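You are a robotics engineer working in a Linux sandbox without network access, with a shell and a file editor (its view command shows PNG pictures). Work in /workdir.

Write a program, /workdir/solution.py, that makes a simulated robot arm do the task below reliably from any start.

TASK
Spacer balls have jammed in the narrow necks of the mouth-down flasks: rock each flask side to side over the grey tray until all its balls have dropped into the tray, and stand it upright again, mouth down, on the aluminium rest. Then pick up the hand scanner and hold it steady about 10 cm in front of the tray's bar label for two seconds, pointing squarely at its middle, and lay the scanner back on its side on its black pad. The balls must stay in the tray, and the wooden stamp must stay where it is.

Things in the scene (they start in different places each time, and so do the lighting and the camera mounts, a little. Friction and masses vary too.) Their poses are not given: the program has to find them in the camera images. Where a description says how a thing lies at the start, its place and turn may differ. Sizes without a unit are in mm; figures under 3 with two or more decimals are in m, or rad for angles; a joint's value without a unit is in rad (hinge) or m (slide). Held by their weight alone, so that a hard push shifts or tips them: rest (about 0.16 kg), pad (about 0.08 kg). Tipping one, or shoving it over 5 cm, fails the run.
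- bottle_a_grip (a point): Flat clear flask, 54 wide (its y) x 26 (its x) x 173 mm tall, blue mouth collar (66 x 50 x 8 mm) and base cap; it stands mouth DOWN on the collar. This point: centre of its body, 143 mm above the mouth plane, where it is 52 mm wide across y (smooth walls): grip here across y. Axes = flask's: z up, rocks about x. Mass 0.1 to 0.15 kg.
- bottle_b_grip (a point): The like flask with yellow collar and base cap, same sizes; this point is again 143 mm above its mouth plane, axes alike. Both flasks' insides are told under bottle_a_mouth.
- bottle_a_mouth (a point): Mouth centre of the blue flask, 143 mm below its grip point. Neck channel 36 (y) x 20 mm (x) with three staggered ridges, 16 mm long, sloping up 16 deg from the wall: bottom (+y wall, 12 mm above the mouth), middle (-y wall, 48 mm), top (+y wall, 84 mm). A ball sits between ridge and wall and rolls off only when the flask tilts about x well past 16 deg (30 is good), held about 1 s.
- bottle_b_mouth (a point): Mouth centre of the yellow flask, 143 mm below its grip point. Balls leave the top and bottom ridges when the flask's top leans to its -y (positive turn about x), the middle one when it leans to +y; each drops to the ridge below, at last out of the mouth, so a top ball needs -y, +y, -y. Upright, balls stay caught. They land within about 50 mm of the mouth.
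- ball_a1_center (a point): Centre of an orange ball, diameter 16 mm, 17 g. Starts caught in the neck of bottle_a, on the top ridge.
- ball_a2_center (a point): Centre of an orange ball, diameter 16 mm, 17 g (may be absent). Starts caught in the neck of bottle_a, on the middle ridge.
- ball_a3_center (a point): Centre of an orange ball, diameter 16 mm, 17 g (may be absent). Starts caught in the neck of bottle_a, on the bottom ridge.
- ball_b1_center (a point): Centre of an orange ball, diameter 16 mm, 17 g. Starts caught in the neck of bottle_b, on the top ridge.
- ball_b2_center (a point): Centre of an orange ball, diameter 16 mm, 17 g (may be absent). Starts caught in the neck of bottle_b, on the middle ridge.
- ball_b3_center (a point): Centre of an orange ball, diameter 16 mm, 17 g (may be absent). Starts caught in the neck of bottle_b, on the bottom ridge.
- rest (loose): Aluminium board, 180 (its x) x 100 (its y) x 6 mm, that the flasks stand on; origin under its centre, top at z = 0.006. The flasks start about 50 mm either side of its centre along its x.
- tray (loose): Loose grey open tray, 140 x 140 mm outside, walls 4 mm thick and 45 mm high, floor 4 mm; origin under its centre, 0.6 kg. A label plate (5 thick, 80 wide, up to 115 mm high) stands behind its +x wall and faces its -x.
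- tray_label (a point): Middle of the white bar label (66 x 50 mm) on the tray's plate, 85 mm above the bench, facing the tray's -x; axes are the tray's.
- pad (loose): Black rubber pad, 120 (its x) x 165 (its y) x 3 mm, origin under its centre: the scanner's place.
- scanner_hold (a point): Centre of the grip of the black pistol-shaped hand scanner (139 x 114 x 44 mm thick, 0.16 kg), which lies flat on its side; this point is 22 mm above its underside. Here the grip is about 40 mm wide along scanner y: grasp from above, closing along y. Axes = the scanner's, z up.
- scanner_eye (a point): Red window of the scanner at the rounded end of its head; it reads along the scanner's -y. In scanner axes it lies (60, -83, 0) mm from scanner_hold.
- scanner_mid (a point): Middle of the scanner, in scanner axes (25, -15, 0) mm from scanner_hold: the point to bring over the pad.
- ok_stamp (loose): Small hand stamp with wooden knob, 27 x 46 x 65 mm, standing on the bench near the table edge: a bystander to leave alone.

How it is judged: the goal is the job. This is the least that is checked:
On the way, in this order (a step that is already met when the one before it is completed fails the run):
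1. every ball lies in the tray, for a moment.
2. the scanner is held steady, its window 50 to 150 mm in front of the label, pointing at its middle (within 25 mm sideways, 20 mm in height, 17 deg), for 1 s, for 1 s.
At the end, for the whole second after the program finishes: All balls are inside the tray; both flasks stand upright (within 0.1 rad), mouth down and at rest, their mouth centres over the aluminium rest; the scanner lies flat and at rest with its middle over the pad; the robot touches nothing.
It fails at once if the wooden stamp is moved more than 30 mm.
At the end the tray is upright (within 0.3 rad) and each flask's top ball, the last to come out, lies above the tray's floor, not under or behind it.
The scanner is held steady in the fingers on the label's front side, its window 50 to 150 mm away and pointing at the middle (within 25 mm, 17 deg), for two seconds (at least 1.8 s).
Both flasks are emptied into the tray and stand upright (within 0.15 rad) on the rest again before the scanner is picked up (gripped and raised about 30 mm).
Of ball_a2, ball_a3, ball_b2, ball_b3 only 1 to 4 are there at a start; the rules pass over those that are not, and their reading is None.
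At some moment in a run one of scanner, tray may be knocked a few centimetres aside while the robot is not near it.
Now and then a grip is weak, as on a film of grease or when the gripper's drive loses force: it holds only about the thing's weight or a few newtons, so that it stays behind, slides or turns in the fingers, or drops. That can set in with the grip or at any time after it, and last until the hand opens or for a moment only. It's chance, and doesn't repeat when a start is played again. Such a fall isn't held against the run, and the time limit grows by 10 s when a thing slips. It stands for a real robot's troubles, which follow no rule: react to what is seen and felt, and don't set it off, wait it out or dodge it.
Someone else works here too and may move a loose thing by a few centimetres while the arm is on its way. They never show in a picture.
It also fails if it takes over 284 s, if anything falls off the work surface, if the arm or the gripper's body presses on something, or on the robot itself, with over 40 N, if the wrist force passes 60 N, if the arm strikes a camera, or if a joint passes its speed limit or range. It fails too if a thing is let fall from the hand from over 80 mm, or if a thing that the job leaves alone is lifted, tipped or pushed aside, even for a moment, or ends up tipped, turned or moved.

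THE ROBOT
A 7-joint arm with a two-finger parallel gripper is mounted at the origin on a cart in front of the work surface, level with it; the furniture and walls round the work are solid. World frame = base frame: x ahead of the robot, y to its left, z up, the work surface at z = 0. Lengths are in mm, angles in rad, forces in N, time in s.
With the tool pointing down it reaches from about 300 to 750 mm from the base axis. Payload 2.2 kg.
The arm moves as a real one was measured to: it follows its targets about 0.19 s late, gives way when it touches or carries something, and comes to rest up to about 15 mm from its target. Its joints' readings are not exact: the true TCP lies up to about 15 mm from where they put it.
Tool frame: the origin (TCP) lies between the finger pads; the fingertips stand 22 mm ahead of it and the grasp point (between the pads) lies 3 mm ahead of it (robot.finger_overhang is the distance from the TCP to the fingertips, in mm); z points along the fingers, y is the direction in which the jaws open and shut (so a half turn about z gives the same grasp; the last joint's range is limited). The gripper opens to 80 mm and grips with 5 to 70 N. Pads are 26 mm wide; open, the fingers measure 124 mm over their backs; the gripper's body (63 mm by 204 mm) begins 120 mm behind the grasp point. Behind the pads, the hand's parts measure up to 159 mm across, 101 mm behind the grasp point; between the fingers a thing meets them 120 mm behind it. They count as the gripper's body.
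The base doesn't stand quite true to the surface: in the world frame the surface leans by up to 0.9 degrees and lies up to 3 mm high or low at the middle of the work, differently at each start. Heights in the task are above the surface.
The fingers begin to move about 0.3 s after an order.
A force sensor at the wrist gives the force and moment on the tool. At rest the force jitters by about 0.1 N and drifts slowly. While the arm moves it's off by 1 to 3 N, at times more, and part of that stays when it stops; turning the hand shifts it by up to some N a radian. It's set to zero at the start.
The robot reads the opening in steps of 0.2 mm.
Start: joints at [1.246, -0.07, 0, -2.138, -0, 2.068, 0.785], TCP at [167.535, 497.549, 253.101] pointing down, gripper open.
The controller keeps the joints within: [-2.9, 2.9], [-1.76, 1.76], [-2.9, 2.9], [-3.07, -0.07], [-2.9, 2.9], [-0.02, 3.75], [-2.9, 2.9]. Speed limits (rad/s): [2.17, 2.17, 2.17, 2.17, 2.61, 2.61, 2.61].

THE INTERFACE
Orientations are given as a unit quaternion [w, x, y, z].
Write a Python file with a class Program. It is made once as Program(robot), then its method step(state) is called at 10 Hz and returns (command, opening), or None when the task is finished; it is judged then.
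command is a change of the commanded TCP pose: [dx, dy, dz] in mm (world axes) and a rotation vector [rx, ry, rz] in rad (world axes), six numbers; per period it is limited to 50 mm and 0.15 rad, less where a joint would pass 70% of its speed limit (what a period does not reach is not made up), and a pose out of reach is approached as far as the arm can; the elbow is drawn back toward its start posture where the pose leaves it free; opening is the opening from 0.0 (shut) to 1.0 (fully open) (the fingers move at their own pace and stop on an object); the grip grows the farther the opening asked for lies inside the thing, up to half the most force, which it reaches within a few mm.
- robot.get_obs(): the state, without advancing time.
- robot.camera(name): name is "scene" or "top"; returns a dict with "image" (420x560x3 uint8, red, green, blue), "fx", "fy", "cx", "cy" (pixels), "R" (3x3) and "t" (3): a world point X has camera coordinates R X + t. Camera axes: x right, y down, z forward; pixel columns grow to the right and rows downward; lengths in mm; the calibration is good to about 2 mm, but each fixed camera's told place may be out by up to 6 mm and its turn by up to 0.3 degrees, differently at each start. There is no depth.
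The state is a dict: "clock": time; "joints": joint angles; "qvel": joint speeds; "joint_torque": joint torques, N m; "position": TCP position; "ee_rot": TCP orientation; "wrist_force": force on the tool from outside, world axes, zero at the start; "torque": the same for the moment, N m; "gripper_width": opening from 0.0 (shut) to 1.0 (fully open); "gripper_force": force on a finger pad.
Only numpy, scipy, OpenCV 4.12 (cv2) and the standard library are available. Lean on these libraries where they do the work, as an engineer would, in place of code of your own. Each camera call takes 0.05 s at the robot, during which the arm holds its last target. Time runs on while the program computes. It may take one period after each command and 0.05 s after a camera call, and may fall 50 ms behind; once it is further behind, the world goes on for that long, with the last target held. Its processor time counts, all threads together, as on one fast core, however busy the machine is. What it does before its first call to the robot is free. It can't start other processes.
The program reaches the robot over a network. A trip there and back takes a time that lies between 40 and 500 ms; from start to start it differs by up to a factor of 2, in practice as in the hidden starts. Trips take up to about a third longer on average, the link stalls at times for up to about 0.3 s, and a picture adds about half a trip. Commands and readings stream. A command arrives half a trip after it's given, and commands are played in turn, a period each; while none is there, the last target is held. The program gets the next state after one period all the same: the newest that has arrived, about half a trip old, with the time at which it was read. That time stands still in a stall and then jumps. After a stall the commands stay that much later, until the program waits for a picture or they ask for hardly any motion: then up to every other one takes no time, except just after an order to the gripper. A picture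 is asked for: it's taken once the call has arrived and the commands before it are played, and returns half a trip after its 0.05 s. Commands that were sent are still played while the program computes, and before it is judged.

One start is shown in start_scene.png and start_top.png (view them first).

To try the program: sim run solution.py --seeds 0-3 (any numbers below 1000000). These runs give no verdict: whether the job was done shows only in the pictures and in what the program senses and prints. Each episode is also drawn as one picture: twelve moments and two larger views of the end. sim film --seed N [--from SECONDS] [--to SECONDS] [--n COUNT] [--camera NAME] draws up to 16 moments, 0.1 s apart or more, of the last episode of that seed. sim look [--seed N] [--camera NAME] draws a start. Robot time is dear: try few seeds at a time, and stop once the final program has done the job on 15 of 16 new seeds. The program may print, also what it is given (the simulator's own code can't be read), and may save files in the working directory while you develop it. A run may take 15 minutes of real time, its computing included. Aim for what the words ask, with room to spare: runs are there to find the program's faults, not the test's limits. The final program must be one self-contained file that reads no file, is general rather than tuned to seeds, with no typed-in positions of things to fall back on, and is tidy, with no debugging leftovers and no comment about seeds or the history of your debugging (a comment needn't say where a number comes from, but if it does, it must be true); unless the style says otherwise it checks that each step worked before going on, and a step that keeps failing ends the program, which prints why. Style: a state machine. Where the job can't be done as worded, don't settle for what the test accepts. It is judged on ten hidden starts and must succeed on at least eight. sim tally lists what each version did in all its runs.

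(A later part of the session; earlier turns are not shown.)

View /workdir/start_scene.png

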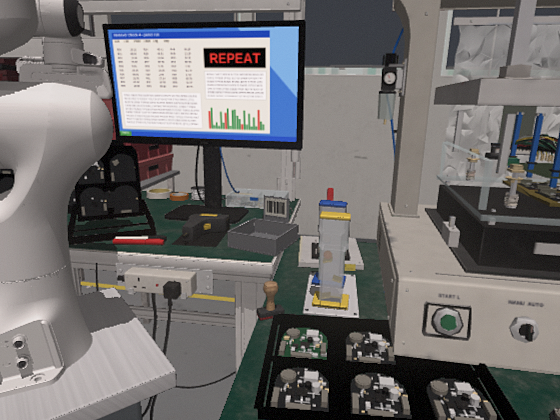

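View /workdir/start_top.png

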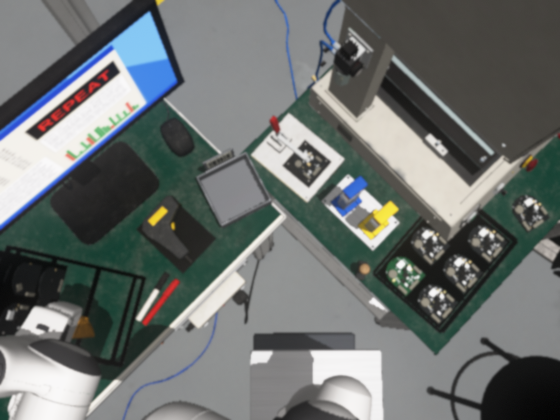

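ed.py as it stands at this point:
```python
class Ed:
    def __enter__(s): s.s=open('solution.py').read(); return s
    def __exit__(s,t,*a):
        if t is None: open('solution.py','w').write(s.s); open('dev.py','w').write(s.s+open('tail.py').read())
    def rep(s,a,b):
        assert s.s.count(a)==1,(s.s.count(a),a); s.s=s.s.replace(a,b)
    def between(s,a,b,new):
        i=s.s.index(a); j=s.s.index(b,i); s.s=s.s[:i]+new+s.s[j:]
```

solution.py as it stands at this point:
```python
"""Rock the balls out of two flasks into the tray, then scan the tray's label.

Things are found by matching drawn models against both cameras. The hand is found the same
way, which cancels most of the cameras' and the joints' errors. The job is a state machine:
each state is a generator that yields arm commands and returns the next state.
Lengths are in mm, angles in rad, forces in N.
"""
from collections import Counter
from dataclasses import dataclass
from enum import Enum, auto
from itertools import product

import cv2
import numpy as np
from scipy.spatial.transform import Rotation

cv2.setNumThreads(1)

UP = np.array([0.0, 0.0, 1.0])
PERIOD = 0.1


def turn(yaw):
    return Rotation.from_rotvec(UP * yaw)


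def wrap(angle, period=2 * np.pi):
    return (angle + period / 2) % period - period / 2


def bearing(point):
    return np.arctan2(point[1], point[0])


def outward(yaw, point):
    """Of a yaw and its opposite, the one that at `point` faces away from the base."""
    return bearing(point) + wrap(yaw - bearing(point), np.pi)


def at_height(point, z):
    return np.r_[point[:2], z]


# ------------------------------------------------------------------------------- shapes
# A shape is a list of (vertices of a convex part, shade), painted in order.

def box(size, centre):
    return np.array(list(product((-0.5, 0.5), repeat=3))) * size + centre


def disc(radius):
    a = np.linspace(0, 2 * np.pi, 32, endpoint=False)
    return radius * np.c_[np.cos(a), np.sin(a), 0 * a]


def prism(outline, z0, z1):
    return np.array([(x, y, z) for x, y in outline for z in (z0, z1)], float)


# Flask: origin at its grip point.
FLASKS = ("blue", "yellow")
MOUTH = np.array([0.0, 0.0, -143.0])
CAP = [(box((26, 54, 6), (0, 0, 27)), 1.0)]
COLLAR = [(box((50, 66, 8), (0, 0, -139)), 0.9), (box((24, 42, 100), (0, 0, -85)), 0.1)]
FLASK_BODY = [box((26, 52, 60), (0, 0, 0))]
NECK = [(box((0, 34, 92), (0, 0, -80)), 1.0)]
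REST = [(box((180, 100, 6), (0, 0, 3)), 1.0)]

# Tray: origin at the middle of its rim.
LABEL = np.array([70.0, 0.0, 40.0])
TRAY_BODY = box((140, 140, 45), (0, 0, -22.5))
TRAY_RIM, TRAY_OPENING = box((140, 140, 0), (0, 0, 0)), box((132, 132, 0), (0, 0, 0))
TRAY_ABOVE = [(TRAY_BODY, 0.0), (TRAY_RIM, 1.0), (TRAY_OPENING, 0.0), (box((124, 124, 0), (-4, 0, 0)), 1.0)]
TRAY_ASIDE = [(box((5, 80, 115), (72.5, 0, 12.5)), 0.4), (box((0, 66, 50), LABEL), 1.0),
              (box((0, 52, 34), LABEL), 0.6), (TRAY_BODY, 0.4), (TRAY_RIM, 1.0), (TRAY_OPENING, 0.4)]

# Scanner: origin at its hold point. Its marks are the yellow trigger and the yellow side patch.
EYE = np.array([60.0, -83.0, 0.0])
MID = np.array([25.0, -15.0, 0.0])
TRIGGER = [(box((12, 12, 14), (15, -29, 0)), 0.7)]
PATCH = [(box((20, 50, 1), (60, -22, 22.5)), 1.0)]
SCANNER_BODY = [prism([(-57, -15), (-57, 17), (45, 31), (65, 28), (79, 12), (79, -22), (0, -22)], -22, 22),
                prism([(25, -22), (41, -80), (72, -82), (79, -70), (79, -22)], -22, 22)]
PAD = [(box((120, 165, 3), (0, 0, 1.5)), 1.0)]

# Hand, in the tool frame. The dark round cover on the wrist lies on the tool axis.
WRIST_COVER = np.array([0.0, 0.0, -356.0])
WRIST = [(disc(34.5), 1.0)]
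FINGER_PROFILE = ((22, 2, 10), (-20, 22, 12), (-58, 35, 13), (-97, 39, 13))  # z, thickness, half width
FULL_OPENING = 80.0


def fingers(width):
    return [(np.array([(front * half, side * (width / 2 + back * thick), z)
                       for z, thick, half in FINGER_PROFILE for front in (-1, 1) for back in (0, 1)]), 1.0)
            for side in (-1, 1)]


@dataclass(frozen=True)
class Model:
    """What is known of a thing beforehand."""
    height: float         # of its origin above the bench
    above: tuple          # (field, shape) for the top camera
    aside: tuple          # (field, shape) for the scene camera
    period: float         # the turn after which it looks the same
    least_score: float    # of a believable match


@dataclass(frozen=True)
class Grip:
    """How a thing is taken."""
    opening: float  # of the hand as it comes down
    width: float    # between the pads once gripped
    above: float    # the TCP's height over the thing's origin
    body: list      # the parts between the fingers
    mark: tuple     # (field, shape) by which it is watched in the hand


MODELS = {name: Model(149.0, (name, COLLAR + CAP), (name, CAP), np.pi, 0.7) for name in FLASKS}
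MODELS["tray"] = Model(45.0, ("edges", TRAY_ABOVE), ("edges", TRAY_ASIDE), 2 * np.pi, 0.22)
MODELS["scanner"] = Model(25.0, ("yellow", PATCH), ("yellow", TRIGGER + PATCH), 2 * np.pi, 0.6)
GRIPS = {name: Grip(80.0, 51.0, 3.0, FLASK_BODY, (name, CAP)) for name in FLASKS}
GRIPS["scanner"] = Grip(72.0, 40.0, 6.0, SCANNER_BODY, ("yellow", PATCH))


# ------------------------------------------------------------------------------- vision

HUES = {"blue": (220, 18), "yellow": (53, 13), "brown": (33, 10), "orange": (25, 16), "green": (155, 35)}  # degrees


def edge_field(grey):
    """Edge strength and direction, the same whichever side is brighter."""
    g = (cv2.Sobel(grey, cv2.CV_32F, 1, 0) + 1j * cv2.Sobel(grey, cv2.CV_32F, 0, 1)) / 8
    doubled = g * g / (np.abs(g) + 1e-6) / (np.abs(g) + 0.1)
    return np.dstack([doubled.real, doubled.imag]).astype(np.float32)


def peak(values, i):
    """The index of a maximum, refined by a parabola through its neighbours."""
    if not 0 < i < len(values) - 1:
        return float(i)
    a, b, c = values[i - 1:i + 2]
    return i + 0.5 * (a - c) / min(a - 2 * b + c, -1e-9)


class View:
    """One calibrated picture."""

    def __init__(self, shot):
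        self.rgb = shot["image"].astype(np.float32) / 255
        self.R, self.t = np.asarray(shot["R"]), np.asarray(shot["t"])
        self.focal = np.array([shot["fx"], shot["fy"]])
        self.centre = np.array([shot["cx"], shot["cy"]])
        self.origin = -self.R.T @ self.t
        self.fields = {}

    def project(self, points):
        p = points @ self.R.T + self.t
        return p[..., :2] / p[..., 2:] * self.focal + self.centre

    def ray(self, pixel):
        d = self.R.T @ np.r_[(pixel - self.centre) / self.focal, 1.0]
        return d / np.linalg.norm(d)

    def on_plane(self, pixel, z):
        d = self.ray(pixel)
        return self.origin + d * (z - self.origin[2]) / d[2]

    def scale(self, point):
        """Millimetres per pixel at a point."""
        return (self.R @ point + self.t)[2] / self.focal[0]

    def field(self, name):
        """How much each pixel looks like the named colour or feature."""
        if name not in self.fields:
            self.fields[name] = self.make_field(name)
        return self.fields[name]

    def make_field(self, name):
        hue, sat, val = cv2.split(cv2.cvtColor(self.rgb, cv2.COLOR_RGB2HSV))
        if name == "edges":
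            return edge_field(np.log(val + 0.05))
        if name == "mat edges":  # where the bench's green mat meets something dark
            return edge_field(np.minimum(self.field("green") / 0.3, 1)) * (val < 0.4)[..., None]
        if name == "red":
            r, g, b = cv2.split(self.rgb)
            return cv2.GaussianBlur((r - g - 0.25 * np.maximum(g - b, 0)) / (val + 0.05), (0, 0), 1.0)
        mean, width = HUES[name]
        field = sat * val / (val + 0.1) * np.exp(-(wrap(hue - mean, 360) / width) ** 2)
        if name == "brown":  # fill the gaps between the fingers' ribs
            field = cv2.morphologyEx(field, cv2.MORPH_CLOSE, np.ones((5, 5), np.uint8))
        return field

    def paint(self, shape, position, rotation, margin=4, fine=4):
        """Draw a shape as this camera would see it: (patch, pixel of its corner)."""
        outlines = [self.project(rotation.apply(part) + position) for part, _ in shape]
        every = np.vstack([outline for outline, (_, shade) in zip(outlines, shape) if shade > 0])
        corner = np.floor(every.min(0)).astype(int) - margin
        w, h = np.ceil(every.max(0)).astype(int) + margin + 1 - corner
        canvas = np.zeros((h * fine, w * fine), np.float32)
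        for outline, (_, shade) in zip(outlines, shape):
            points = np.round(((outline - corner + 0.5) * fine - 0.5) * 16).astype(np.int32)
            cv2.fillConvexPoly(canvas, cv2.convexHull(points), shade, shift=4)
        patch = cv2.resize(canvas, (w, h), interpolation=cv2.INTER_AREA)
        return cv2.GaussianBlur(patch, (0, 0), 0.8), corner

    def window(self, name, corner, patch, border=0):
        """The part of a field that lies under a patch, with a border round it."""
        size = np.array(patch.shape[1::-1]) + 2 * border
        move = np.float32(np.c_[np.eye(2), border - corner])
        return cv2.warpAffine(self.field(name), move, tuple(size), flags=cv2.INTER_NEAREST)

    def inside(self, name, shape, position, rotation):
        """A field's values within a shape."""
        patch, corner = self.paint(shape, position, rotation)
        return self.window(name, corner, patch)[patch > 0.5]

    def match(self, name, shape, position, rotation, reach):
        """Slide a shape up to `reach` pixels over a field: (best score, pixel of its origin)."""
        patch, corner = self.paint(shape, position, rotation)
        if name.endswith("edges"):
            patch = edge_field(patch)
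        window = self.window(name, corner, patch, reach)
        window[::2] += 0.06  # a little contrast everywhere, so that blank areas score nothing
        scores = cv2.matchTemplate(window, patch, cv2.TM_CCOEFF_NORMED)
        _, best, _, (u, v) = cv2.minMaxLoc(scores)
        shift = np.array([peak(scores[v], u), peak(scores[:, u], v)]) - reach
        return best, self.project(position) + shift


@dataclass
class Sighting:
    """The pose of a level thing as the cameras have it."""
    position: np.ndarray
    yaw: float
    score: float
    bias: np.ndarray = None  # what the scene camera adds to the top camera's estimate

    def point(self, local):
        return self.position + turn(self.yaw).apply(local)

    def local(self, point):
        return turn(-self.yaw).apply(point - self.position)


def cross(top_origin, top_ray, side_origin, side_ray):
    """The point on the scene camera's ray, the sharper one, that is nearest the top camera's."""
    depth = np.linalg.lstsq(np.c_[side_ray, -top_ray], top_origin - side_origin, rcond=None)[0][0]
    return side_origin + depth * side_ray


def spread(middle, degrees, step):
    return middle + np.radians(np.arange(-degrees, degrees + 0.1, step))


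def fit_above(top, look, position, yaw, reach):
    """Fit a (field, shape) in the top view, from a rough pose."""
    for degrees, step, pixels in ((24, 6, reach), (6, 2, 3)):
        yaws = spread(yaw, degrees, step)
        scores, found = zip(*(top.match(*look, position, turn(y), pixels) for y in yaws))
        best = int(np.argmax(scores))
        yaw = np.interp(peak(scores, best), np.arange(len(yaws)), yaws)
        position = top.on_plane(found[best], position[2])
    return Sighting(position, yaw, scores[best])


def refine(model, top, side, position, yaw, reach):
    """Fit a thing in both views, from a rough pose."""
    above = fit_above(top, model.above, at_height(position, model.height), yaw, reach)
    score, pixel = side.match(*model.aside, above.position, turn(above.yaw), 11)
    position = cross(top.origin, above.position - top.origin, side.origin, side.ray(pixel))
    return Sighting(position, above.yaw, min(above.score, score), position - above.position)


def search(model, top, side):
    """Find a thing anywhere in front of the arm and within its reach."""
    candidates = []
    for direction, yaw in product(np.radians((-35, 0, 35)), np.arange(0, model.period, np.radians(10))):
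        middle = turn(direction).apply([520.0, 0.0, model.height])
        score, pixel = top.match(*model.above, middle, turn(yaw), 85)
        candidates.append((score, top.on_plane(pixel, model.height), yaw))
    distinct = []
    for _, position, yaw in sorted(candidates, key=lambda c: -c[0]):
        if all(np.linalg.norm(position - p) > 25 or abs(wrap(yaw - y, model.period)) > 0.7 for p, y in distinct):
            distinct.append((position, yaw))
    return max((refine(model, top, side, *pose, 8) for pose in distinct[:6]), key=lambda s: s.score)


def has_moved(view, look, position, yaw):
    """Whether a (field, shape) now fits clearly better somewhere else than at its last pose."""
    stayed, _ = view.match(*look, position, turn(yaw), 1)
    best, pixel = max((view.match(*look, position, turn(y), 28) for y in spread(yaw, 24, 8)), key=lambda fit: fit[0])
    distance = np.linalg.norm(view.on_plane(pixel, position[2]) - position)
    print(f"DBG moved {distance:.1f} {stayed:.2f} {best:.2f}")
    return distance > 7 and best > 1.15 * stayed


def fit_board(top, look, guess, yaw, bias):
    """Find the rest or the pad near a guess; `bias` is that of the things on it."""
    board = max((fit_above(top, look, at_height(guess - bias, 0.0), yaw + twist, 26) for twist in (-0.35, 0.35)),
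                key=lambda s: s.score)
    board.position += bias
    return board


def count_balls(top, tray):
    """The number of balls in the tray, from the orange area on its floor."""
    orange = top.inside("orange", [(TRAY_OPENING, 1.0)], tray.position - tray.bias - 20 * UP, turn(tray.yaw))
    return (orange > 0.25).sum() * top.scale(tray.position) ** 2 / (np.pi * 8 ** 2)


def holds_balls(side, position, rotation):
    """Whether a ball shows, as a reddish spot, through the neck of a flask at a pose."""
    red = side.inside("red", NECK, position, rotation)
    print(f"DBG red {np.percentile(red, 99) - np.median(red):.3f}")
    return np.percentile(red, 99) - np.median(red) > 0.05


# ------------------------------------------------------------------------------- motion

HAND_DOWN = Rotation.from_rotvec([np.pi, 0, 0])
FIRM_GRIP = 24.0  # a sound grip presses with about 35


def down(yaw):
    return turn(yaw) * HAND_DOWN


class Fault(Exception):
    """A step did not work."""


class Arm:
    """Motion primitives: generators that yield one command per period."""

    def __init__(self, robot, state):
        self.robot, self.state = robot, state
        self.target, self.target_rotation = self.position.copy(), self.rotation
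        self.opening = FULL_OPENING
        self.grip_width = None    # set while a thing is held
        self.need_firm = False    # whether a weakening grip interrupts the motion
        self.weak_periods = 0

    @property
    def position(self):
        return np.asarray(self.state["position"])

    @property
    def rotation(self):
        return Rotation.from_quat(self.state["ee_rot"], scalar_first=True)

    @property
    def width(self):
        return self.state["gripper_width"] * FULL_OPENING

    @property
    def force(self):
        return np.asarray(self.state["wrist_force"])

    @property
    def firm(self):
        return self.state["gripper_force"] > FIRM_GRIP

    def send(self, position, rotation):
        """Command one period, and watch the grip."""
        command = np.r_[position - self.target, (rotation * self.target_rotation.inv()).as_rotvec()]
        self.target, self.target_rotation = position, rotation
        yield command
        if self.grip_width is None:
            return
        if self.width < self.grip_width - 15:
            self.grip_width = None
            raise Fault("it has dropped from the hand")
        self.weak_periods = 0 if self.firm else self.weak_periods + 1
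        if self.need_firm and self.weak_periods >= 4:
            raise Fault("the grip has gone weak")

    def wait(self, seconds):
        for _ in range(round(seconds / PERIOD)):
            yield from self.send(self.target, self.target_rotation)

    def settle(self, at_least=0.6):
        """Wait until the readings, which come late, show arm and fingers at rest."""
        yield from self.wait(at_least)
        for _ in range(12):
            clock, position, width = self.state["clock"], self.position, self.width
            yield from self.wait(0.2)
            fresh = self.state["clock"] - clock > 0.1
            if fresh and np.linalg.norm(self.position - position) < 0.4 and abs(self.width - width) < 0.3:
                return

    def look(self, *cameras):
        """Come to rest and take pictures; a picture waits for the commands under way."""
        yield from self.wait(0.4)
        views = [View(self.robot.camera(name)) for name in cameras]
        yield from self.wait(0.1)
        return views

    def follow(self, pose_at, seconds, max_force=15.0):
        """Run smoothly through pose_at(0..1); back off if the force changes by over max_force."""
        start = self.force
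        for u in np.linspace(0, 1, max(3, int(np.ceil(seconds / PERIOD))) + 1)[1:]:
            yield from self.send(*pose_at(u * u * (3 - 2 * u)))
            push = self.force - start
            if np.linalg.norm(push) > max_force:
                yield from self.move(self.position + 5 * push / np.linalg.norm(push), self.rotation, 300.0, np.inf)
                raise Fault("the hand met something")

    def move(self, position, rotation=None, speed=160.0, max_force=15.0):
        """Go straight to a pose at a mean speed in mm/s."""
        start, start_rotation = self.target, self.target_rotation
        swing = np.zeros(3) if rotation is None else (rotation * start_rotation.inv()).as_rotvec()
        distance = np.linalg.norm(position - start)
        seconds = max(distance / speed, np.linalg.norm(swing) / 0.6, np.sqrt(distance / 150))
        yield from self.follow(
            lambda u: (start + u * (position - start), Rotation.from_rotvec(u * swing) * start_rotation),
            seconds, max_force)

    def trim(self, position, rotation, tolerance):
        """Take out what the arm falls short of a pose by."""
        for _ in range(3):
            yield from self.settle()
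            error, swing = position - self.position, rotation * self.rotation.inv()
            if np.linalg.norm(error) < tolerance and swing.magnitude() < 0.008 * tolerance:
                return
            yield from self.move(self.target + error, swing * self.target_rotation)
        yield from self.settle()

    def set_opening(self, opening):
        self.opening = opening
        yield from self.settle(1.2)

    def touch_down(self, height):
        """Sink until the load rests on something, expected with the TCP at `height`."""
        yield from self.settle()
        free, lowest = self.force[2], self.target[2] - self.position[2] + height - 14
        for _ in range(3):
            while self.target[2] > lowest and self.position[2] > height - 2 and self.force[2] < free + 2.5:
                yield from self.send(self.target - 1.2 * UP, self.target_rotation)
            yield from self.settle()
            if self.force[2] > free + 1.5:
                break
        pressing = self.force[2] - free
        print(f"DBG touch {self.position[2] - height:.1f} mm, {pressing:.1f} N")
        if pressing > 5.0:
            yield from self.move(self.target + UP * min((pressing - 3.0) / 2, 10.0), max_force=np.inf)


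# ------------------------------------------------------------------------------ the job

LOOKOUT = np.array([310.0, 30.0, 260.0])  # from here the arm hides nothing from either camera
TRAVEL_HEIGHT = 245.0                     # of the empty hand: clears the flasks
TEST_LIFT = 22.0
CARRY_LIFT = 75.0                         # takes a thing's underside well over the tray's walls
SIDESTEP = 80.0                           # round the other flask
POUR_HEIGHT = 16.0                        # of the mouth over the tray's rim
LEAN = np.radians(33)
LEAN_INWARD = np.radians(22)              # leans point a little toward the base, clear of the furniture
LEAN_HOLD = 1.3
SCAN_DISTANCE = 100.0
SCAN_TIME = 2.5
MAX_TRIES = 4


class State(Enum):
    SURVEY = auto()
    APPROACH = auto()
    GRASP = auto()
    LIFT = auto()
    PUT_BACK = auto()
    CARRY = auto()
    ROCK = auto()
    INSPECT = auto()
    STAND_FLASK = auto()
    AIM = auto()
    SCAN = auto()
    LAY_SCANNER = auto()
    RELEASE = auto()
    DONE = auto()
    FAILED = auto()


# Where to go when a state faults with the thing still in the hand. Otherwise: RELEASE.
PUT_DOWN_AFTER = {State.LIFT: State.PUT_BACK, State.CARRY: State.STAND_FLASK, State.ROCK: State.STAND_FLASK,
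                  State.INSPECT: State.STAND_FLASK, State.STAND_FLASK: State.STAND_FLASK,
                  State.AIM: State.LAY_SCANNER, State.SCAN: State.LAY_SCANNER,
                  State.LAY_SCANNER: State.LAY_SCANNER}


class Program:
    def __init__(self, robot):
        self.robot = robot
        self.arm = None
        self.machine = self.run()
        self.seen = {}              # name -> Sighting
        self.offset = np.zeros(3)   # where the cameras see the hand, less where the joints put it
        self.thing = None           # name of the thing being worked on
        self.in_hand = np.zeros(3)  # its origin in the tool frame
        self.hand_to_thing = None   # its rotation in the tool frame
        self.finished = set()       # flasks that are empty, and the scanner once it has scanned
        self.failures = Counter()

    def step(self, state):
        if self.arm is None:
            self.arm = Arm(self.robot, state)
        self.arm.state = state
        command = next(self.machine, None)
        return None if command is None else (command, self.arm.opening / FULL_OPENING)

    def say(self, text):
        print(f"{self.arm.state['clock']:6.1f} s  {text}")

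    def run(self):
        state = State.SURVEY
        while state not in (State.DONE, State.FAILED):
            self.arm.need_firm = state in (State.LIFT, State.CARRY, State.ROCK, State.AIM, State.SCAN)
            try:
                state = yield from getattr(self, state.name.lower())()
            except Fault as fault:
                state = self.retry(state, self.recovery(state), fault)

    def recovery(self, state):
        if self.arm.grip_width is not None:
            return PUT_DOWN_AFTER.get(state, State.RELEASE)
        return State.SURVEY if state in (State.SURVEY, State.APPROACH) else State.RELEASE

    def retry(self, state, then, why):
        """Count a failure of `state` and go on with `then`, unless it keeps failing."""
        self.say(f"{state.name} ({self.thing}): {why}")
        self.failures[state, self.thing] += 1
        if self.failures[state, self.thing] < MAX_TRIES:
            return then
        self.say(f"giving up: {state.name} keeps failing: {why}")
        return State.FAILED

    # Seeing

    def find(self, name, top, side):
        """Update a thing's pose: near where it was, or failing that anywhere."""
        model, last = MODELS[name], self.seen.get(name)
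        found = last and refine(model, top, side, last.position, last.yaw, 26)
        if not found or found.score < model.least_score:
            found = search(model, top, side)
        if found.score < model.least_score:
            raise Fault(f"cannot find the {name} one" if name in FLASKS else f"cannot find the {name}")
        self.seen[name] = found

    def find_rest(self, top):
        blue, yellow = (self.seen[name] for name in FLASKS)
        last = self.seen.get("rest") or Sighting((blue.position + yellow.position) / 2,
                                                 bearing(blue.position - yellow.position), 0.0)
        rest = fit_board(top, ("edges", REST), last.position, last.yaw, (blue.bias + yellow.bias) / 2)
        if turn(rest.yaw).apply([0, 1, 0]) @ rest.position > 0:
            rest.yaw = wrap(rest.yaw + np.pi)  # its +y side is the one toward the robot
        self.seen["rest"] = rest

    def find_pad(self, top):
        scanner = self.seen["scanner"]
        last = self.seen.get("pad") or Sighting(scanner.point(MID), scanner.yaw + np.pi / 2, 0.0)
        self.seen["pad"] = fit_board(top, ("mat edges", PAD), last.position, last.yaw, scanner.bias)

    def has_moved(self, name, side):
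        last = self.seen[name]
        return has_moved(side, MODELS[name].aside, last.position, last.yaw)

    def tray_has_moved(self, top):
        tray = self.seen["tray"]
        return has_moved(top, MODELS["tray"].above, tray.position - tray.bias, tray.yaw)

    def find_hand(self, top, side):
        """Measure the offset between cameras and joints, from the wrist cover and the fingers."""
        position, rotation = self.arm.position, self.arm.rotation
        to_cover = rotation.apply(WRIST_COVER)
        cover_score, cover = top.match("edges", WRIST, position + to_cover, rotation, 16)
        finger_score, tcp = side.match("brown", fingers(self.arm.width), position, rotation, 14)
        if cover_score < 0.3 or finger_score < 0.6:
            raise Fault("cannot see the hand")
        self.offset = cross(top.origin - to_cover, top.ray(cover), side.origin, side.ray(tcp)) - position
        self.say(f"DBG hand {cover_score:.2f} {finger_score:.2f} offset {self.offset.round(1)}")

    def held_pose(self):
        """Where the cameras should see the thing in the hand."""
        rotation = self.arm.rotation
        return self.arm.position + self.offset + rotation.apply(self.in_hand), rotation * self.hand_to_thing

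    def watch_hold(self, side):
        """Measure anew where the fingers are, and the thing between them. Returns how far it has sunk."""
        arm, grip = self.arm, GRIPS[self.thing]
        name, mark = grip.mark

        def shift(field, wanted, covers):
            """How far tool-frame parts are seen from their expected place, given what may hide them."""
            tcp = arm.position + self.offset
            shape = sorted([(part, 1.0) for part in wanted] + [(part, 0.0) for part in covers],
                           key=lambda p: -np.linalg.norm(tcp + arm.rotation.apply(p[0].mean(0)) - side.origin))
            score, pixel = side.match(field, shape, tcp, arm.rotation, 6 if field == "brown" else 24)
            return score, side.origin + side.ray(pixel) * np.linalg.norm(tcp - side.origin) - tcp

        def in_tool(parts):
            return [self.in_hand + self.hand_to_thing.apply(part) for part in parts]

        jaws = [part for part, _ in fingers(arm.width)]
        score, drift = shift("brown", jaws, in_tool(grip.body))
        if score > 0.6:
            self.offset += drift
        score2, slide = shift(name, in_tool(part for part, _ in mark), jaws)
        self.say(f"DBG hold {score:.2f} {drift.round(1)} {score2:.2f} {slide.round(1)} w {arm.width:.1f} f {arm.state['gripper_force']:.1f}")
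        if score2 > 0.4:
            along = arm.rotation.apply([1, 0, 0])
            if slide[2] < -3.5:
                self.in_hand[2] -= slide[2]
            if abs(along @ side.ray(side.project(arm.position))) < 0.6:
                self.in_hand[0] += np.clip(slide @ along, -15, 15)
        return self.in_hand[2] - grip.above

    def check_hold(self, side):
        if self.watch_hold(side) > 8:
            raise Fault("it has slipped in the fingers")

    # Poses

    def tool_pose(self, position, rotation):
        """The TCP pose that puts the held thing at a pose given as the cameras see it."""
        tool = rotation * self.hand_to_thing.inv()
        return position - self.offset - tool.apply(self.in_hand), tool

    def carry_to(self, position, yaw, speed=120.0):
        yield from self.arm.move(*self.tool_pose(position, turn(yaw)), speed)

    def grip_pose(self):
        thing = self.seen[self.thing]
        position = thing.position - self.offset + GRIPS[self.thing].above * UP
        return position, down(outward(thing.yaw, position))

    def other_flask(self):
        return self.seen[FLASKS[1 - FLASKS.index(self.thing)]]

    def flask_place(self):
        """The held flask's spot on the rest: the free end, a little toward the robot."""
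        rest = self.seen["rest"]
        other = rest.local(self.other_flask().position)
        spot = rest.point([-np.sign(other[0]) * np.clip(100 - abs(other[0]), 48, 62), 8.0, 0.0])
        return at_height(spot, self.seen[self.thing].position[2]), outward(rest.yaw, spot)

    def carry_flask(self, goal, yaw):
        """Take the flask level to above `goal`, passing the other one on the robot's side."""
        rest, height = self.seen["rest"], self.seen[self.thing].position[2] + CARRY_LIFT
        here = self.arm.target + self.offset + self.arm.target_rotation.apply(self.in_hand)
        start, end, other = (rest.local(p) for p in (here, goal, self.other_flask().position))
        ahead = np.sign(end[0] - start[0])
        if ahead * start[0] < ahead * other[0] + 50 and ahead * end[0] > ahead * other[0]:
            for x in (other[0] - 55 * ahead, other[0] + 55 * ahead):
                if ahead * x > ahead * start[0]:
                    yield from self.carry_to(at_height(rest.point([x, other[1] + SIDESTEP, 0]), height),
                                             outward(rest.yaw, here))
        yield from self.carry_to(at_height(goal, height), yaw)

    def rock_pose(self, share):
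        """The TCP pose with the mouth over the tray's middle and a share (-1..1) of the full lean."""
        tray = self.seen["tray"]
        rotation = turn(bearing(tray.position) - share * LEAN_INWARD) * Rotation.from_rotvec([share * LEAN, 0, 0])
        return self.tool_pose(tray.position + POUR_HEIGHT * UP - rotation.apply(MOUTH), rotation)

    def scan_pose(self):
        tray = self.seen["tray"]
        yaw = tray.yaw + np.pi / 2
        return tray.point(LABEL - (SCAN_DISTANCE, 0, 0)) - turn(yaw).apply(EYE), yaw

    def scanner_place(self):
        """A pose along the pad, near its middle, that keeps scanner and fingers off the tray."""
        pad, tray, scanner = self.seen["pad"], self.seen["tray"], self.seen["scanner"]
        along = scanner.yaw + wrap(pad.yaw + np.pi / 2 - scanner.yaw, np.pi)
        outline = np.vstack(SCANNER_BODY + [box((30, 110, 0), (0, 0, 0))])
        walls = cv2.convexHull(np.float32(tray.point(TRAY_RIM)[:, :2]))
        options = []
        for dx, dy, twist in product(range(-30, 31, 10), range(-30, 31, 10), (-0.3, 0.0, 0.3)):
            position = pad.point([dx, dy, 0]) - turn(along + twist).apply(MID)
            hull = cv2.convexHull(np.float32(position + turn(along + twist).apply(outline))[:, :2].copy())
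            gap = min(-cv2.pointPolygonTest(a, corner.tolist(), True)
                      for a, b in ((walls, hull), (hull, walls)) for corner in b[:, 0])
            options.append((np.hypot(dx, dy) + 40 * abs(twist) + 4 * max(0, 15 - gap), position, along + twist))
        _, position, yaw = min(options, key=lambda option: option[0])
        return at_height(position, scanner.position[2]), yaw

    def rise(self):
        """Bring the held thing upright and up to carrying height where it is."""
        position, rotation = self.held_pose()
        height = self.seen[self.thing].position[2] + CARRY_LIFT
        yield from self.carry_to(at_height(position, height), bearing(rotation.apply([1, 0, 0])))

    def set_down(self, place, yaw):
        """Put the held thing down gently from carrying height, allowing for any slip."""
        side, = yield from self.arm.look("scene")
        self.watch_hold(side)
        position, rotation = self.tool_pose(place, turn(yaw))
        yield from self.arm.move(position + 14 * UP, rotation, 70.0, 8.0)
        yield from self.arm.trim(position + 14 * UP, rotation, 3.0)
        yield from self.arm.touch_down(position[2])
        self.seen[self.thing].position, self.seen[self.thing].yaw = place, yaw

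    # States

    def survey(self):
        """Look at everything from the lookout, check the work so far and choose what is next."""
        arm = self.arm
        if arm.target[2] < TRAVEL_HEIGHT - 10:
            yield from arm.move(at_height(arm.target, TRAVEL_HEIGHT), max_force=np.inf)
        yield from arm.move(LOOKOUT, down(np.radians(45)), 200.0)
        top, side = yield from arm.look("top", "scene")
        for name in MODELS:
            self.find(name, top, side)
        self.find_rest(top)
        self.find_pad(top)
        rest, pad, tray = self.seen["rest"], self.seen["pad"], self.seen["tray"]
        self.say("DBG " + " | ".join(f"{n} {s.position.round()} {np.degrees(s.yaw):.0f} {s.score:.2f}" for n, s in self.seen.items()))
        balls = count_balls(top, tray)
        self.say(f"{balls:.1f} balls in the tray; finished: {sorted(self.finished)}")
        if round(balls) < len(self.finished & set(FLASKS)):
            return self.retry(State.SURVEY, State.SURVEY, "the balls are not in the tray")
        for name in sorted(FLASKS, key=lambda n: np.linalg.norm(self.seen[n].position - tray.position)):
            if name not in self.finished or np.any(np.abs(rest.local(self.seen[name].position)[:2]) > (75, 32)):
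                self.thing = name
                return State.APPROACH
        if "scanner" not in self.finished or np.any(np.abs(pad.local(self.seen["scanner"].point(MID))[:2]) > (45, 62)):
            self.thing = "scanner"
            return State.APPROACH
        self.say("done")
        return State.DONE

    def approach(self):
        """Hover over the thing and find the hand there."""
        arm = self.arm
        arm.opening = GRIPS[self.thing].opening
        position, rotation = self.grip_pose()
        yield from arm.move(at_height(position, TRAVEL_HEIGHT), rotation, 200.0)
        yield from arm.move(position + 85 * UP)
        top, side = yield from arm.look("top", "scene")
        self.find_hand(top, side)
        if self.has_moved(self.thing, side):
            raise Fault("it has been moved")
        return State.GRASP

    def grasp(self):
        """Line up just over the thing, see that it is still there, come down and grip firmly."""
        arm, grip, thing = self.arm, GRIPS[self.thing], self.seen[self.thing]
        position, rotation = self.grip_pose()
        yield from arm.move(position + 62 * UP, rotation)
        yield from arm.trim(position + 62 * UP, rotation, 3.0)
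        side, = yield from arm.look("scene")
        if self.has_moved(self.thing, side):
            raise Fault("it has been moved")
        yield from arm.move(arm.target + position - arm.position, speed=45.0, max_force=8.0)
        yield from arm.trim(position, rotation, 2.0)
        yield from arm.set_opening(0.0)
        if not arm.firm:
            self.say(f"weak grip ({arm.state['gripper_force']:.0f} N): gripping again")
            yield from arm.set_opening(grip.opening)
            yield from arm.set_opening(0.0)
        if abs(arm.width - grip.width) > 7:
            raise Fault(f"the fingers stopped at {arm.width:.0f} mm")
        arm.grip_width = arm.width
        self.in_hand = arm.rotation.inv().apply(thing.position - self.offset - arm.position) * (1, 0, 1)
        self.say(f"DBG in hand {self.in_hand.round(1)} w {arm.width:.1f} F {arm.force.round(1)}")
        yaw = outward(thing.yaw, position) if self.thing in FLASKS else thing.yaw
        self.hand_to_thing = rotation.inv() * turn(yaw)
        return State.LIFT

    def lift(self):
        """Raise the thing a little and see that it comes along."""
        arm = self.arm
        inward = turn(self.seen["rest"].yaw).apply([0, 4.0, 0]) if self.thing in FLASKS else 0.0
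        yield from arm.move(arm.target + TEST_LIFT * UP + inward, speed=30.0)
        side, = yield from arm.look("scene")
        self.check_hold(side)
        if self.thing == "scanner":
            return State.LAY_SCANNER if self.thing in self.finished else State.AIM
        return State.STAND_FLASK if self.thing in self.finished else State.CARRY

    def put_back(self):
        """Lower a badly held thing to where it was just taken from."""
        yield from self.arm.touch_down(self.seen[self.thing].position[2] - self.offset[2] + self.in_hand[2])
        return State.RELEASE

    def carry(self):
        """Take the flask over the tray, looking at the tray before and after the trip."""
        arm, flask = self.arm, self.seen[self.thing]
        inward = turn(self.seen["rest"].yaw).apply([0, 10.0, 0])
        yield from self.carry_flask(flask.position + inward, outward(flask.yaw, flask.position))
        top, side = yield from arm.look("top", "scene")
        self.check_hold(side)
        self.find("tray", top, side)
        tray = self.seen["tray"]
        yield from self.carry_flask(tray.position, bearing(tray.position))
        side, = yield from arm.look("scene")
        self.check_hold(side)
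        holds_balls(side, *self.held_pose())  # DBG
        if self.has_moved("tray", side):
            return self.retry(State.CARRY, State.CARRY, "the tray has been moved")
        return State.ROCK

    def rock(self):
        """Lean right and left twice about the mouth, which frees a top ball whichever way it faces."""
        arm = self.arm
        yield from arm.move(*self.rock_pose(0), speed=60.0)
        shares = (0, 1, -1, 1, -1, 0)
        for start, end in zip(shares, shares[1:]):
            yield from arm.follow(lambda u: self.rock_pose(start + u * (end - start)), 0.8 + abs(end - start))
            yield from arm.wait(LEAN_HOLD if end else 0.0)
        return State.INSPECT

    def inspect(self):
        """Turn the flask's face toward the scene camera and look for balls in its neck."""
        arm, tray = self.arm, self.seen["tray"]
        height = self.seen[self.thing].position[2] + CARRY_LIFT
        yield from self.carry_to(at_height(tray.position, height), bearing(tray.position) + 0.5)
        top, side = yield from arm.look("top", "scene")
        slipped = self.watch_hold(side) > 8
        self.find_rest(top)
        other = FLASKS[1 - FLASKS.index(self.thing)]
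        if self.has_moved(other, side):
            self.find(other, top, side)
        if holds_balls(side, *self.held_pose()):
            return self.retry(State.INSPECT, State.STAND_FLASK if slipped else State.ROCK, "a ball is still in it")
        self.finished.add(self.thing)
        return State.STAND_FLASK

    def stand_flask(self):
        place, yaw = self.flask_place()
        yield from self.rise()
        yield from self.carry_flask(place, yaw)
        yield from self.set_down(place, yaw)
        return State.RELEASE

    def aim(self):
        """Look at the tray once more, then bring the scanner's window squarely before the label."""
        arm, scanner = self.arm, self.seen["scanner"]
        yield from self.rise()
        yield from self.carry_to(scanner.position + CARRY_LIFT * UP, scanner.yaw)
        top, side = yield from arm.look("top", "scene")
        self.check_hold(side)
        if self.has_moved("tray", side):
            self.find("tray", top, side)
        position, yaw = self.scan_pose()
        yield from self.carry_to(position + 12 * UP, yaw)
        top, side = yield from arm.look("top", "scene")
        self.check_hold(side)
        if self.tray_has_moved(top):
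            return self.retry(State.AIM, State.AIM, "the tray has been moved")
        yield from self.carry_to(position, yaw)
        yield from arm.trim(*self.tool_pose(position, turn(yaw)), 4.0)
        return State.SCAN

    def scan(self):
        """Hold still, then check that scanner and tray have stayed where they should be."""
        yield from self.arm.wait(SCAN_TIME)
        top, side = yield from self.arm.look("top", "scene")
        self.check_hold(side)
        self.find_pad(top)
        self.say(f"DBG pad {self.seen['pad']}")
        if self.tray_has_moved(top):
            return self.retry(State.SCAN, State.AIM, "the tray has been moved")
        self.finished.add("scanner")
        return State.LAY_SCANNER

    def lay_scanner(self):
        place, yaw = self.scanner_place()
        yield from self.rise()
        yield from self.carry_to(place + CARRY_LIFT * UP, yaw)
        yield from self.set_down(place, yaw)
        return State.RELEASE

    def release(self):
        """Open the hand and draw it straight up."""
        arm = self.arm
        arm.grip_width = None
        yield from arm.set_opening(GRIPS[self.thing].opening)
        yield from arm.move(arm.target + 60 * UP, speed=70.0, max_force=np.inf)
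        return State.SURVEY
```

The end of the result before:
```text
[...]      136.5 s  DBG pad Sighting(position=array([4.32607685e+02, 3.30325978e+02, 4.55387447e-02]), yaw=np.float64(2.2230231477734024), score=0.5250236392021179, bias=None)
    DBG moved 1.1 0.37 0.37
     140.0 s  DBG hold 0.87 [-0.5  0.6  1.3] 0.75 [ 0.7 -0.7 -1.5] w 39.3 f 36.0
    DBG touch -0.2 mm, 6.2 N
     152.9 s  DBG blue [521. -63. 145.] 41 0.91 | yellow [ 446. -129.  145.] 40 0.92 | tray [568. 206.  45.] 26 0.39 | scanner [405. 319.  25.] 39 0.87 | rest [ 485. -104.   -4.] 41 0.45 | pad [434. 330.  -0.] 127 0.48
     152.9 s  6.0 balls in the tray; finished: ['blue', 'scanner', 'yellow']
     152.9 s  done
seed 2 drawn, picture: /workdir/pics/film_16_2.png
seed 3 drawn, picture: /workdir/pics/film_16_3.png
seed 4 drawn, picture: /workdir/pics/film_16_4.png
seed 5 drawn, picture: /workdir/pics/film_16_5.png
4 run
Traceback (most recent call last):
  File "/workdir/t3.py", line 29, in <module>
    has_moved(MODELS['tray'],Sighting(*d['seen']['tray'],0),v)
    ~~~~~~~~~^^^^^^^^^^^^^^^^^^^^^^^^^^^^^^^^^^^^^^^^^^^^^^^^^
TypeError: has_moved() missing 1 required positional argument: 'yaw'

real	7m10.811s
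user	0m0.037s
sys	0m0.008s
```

```bash
cd /workdir; python3 - <<'E'
from ed import Ed
with Ed() as e:
    e.between('''        side, = yield from arm.look("scene")
        self.check_hold(side)
        holds_balls''',"    def inspect",'''        for pose in (self.rock_pose(0, 2 * POUR_HEIGHT), self.rock_pose(0)):
            yield from arm.move(*pose, speed=60.0)
            side, = yield from arm.look("scene")
            self.check_hold(side)
            if self.has_moved("tray", side):
                return self.retry(State.CARRY, State.CARRY, "the tray has been moved")
        return State.ROCK

    def rock(self):
        """Lean right and left twice about the mouth, which frees a top ball whichever way it faces."""
        yield from self.arm.move(*self.rock_pose(0), speed=60.0)
        for _ in range(2):
            yield from self.lean_to(1.0)
            yield from self.arm.wait(LEAN_HOLD)
            yield from self.lean_to(-1.0)
            yield from self.arm.wait(LEAN_HOLD - 0.6)
            side, = yield from self.arm.look("scene")
            self.check_hold(side)
        yield from self.lean_to(0.0)
        return State.INSPECT

''')
    e.rep('''        for pose in (self.rock_pose(0, 2 * POUR_HEIGHT), self.rock_pose(0)):
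            yield from arm.move(*pose, speed=60.0)
            side, = yield from arm.look("scene")
            self.check_hold(side)
            if self.has_moved("tray", side):
                return self.retry(State.CARRY, State.CARRY, "the tray has been moved")
''','''        yield from arm.move(*self.rock_pose(0), speed=40.0)
        yield from arm.wait(0.3)
        side, = yield from arm.look("scene")
        self.check_hold(side)
        if self.has_moved("tray", side):
            yield from self.rise()
            return self.retry(State.CARRY, State.CARRY, "the tray has been moved")
''')
    e.rep('''    def scan_pose(self):''','''    def lean_to(self, share):
        start = self.lean

        def pose_at(u):
            self.lean = start + u * (share - start)
            return self.rock_pose(self.lean)

        yield from self.arm.follow(pose_at, 0.8 + abs(share - start))

    def scan_pose(self):''')
    e.rep("        self.finished = set() ","        self.lean = 0.0             # the flask's share of the full lean\n        self.finished = set() ")
    e.rep('''        place, yaw = self.flask_place()
        yield from self.rise()''','''        place, yaw = self.flask_place()
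        if self.lean:
            yield from self.lean_to(0.0)
            yield from self.arm.settle()
        yield from self.rise()''')
    e.rep('''        arm.grip_width = None
        yield from arm.set''','''        arm.grip_width, self.lean = None, 0.0
        yield from arm.set''')
    e.between("            along = arm.rotation.apply","        return self.in_hand[2]",'''            across, _, sunk = arm.rotation.inv().apply(slide)
            if sunk > 3.5:
                self.in_hand[2] += sunk
            if abs(arm.rotation.apply([1, 0, 0]) @ side.ray(side.project(arm.position))) < 0.65:
                self.in_hand[0] += np.clip(across, -15, 15)
''')
    e.rep('''        self.say(f"DBG pad {self.seen['pad']}")\n''','')
E
cat > r.sh <<'E'
sim run ${2:-dev.py} --seeds $1 > log_$1.txt 2>&1
python3 - <<P
import re
for l in open('log_$1.txt'):
    if 'DBG' in l:
        m=re.search(r'hold ([\d.]+) \[.*?\] ([\d.]+) \[(.*?)\] w ([\d.]+) f ([\d.]+)',l)
        if m and (float(m[1])<.62 or float(m[2])<.6 or abs(float(m[3].split()[2]))>3.5 or float(m[5])<30): print(l,end='')
        m=re.search(r'moved ([\d.]+) ([\d.]+)',l)
        if m and (float(m[1])>5 or float(m[2])<.24): print(l,end='')
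        m=re.search(r'red ([\d.]+)',l)
        if m and float(m[1])>.025: print(l,end='')
        m=re.search(r'hand ([\d.]+) ([\d.]+)',l)
        if m and (float(m[1])<.38 or float(m[2])<.78): print(l,end='')
        m=re.search(r'touch (\S+) mm, (\S+)',l)
        if m and (abs(float(m[1]))>2.5 or not 2<float(m[2])<9): print(l,end='')
    elif 'drawn' not in l and 'printed' not in l: print(l,end='')
P
E
time bash r.sh 6-9
```

View /workdir/pics/film_16_2.png

```text
seed 6: ran (164.97 s, 0.72 s of it while the program computed)
  peaks (forces smoothed over 0.04 s; joint_speed as a share of its limit): {'wrist_N': 4.99, 'joint_speed': 0.45}; upsets: ['scanner knocked at 15.6 s']
    d/run_1799222634504736.pkl
       3.8 s  0.0 balls in the tray; finished: []
      61.1 s  2.7 balls in the tray; finished: ['blue']
     117.6 s  3.3 balls in the tray; finished: ['blue', 'yellow']
    DBG moved 13.9 0.25 0.30
     138.2 s  AIM (scanner): the tray has been moved
    DBG moved 13.7 0.25 0.30
     146.7 s  AIM (scanner): the tray has been moved
    DBG moved 13.4 0.25 0.30
     155.1 s  AIM (scanner): the tray has been moved
    DBG moved 13.4 0.25 0.30
     163.5 s  AIM (scanner): the tray has been moved
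     163.5 s  giving up: AIM keeps failing: the tray has been moved
seed 7: ran (149.52 s, 1.15 s of it while the program computed)
  peaks (forces smoothed over 0.04 s; joint_speed as a share of its limit): {'wrist_N': 6.48, 'joint_speed': 0.47}; upsets: ['scanner knocked at 23.9 s']
    d/run_1799222634947913.pkl
       3.6 s  0.0 balls in the tray; finished: []
       7.2 s  DBG hand 0.54 0.69 offset [-1.9  9.1 -6.7]
      55.4 s  3.3 balls in the tray; finished: ['blue']
      58.1 s  DBG hand 0.51 0.75 offset [-2.9  7.1 -6. ]
     108.3 s  6.5 balls in the tray; finished: ['blue', 'yellow']
     125.9 s  DBG hold 0.94 [-0.8 -0.1 -2.2] 0.87 [-0.2  1.5  4.1] w 41.5 f 34.1
    DBG moved 11.6 0.30 0.31
     148.1 s  6.6 balls in the tray; finished: ['blue', 'scanner', 'yellow']
     148.1 s  done
seed 8: ran (184.37 s, 1.07 s of it while the program computed)
  peaks (forces smoothed over 0.04 s; joint_speed as a share of its limit): {'wrist_N': 3.74, 'joint_speed': 0.45}; upsets: ['tray knocked at 12.3 s', 'tray was moved 16 mm at 21.7 s']
    d/run_1799222635489083.pkl
       3.7 s  0.0 balls in the tray; finished: []
    DBG moved 18.2 0.26 0.28
      58.6 s  1.9 balls in the tray; finished: ['blue']
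      71.8 s  DBG hold 0.91 [0.2 0.  0.7] 0.91 [-1.  -0.7 -5.7] w 51.2 f 12.1
      71.9 s  CARRY (yellow): the grip has gone weak
      73.4 s  DBG hold 0.89 [-0.1  0.2  0.3] 0.88 [ 0.4 -0.6 -0.6] w 51.2 f 12.1
    DBG touch -6.8 mm, 2.2 N
      85.2 s  1.9 balls in the tray; finished: ['blue']
     124.5 s  DBG hold 0.58 [ 0.2 -0.1  0.1] 0.83 [-0.8  0.3 -1.5] w 50.1 f 35.0
     141.3 s  2.9 balls in the tray; finished: ['blue', 'yellow']
     169.2 s  DBG hold 0.89 [0.8 0.2 1.8] 0.63 [-19.4  -1.4 -32.5] w 40.3 f 34.5
    DBG touch -8.3 mm, 0.7 N
     182.9 s  2.8 balls in the tray; finished: ['blue', 'scanner', 'yellow']
     182.9 s  done
seed 9: ran (182.54 s, 1.17 s of it while the program computed)
  peaks (forces smoothed over 0.04 s; joint_speed as a share of its limit): {'wrist_N': 5.14, 'joint_speed': 0.44}; upsets: ['tray was moved 22 mm at 22.1 s', 'tray knocked at 30.9 s']
    d/run_1799222635066628.pkl
       3.7 s  0.0 balls in the tray; finished: []
    DBG moved 20.7 0.21 0.32
      23.5 s  CARRY (yellow): the tray has been moved
    DBG moved 35.9 0.07 0.28
      32.2 s  CARRY (yellow): the tray has been moved
      77.1 s  1.2 balls in the tray; finished: ['yellow']
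     133.6 s  3.1 balls in the tray; finished: ['blue', 'yellow']
     148.2 s  weak grip (5 N): gripping again
     181.0 s  3.1 balls in the tray; finished: ['blue', 'scanner', 'yellow']
     181.0 s  done
4 run

real	8m58.168s
user	0m0.081s
sys	0m0.022s
```

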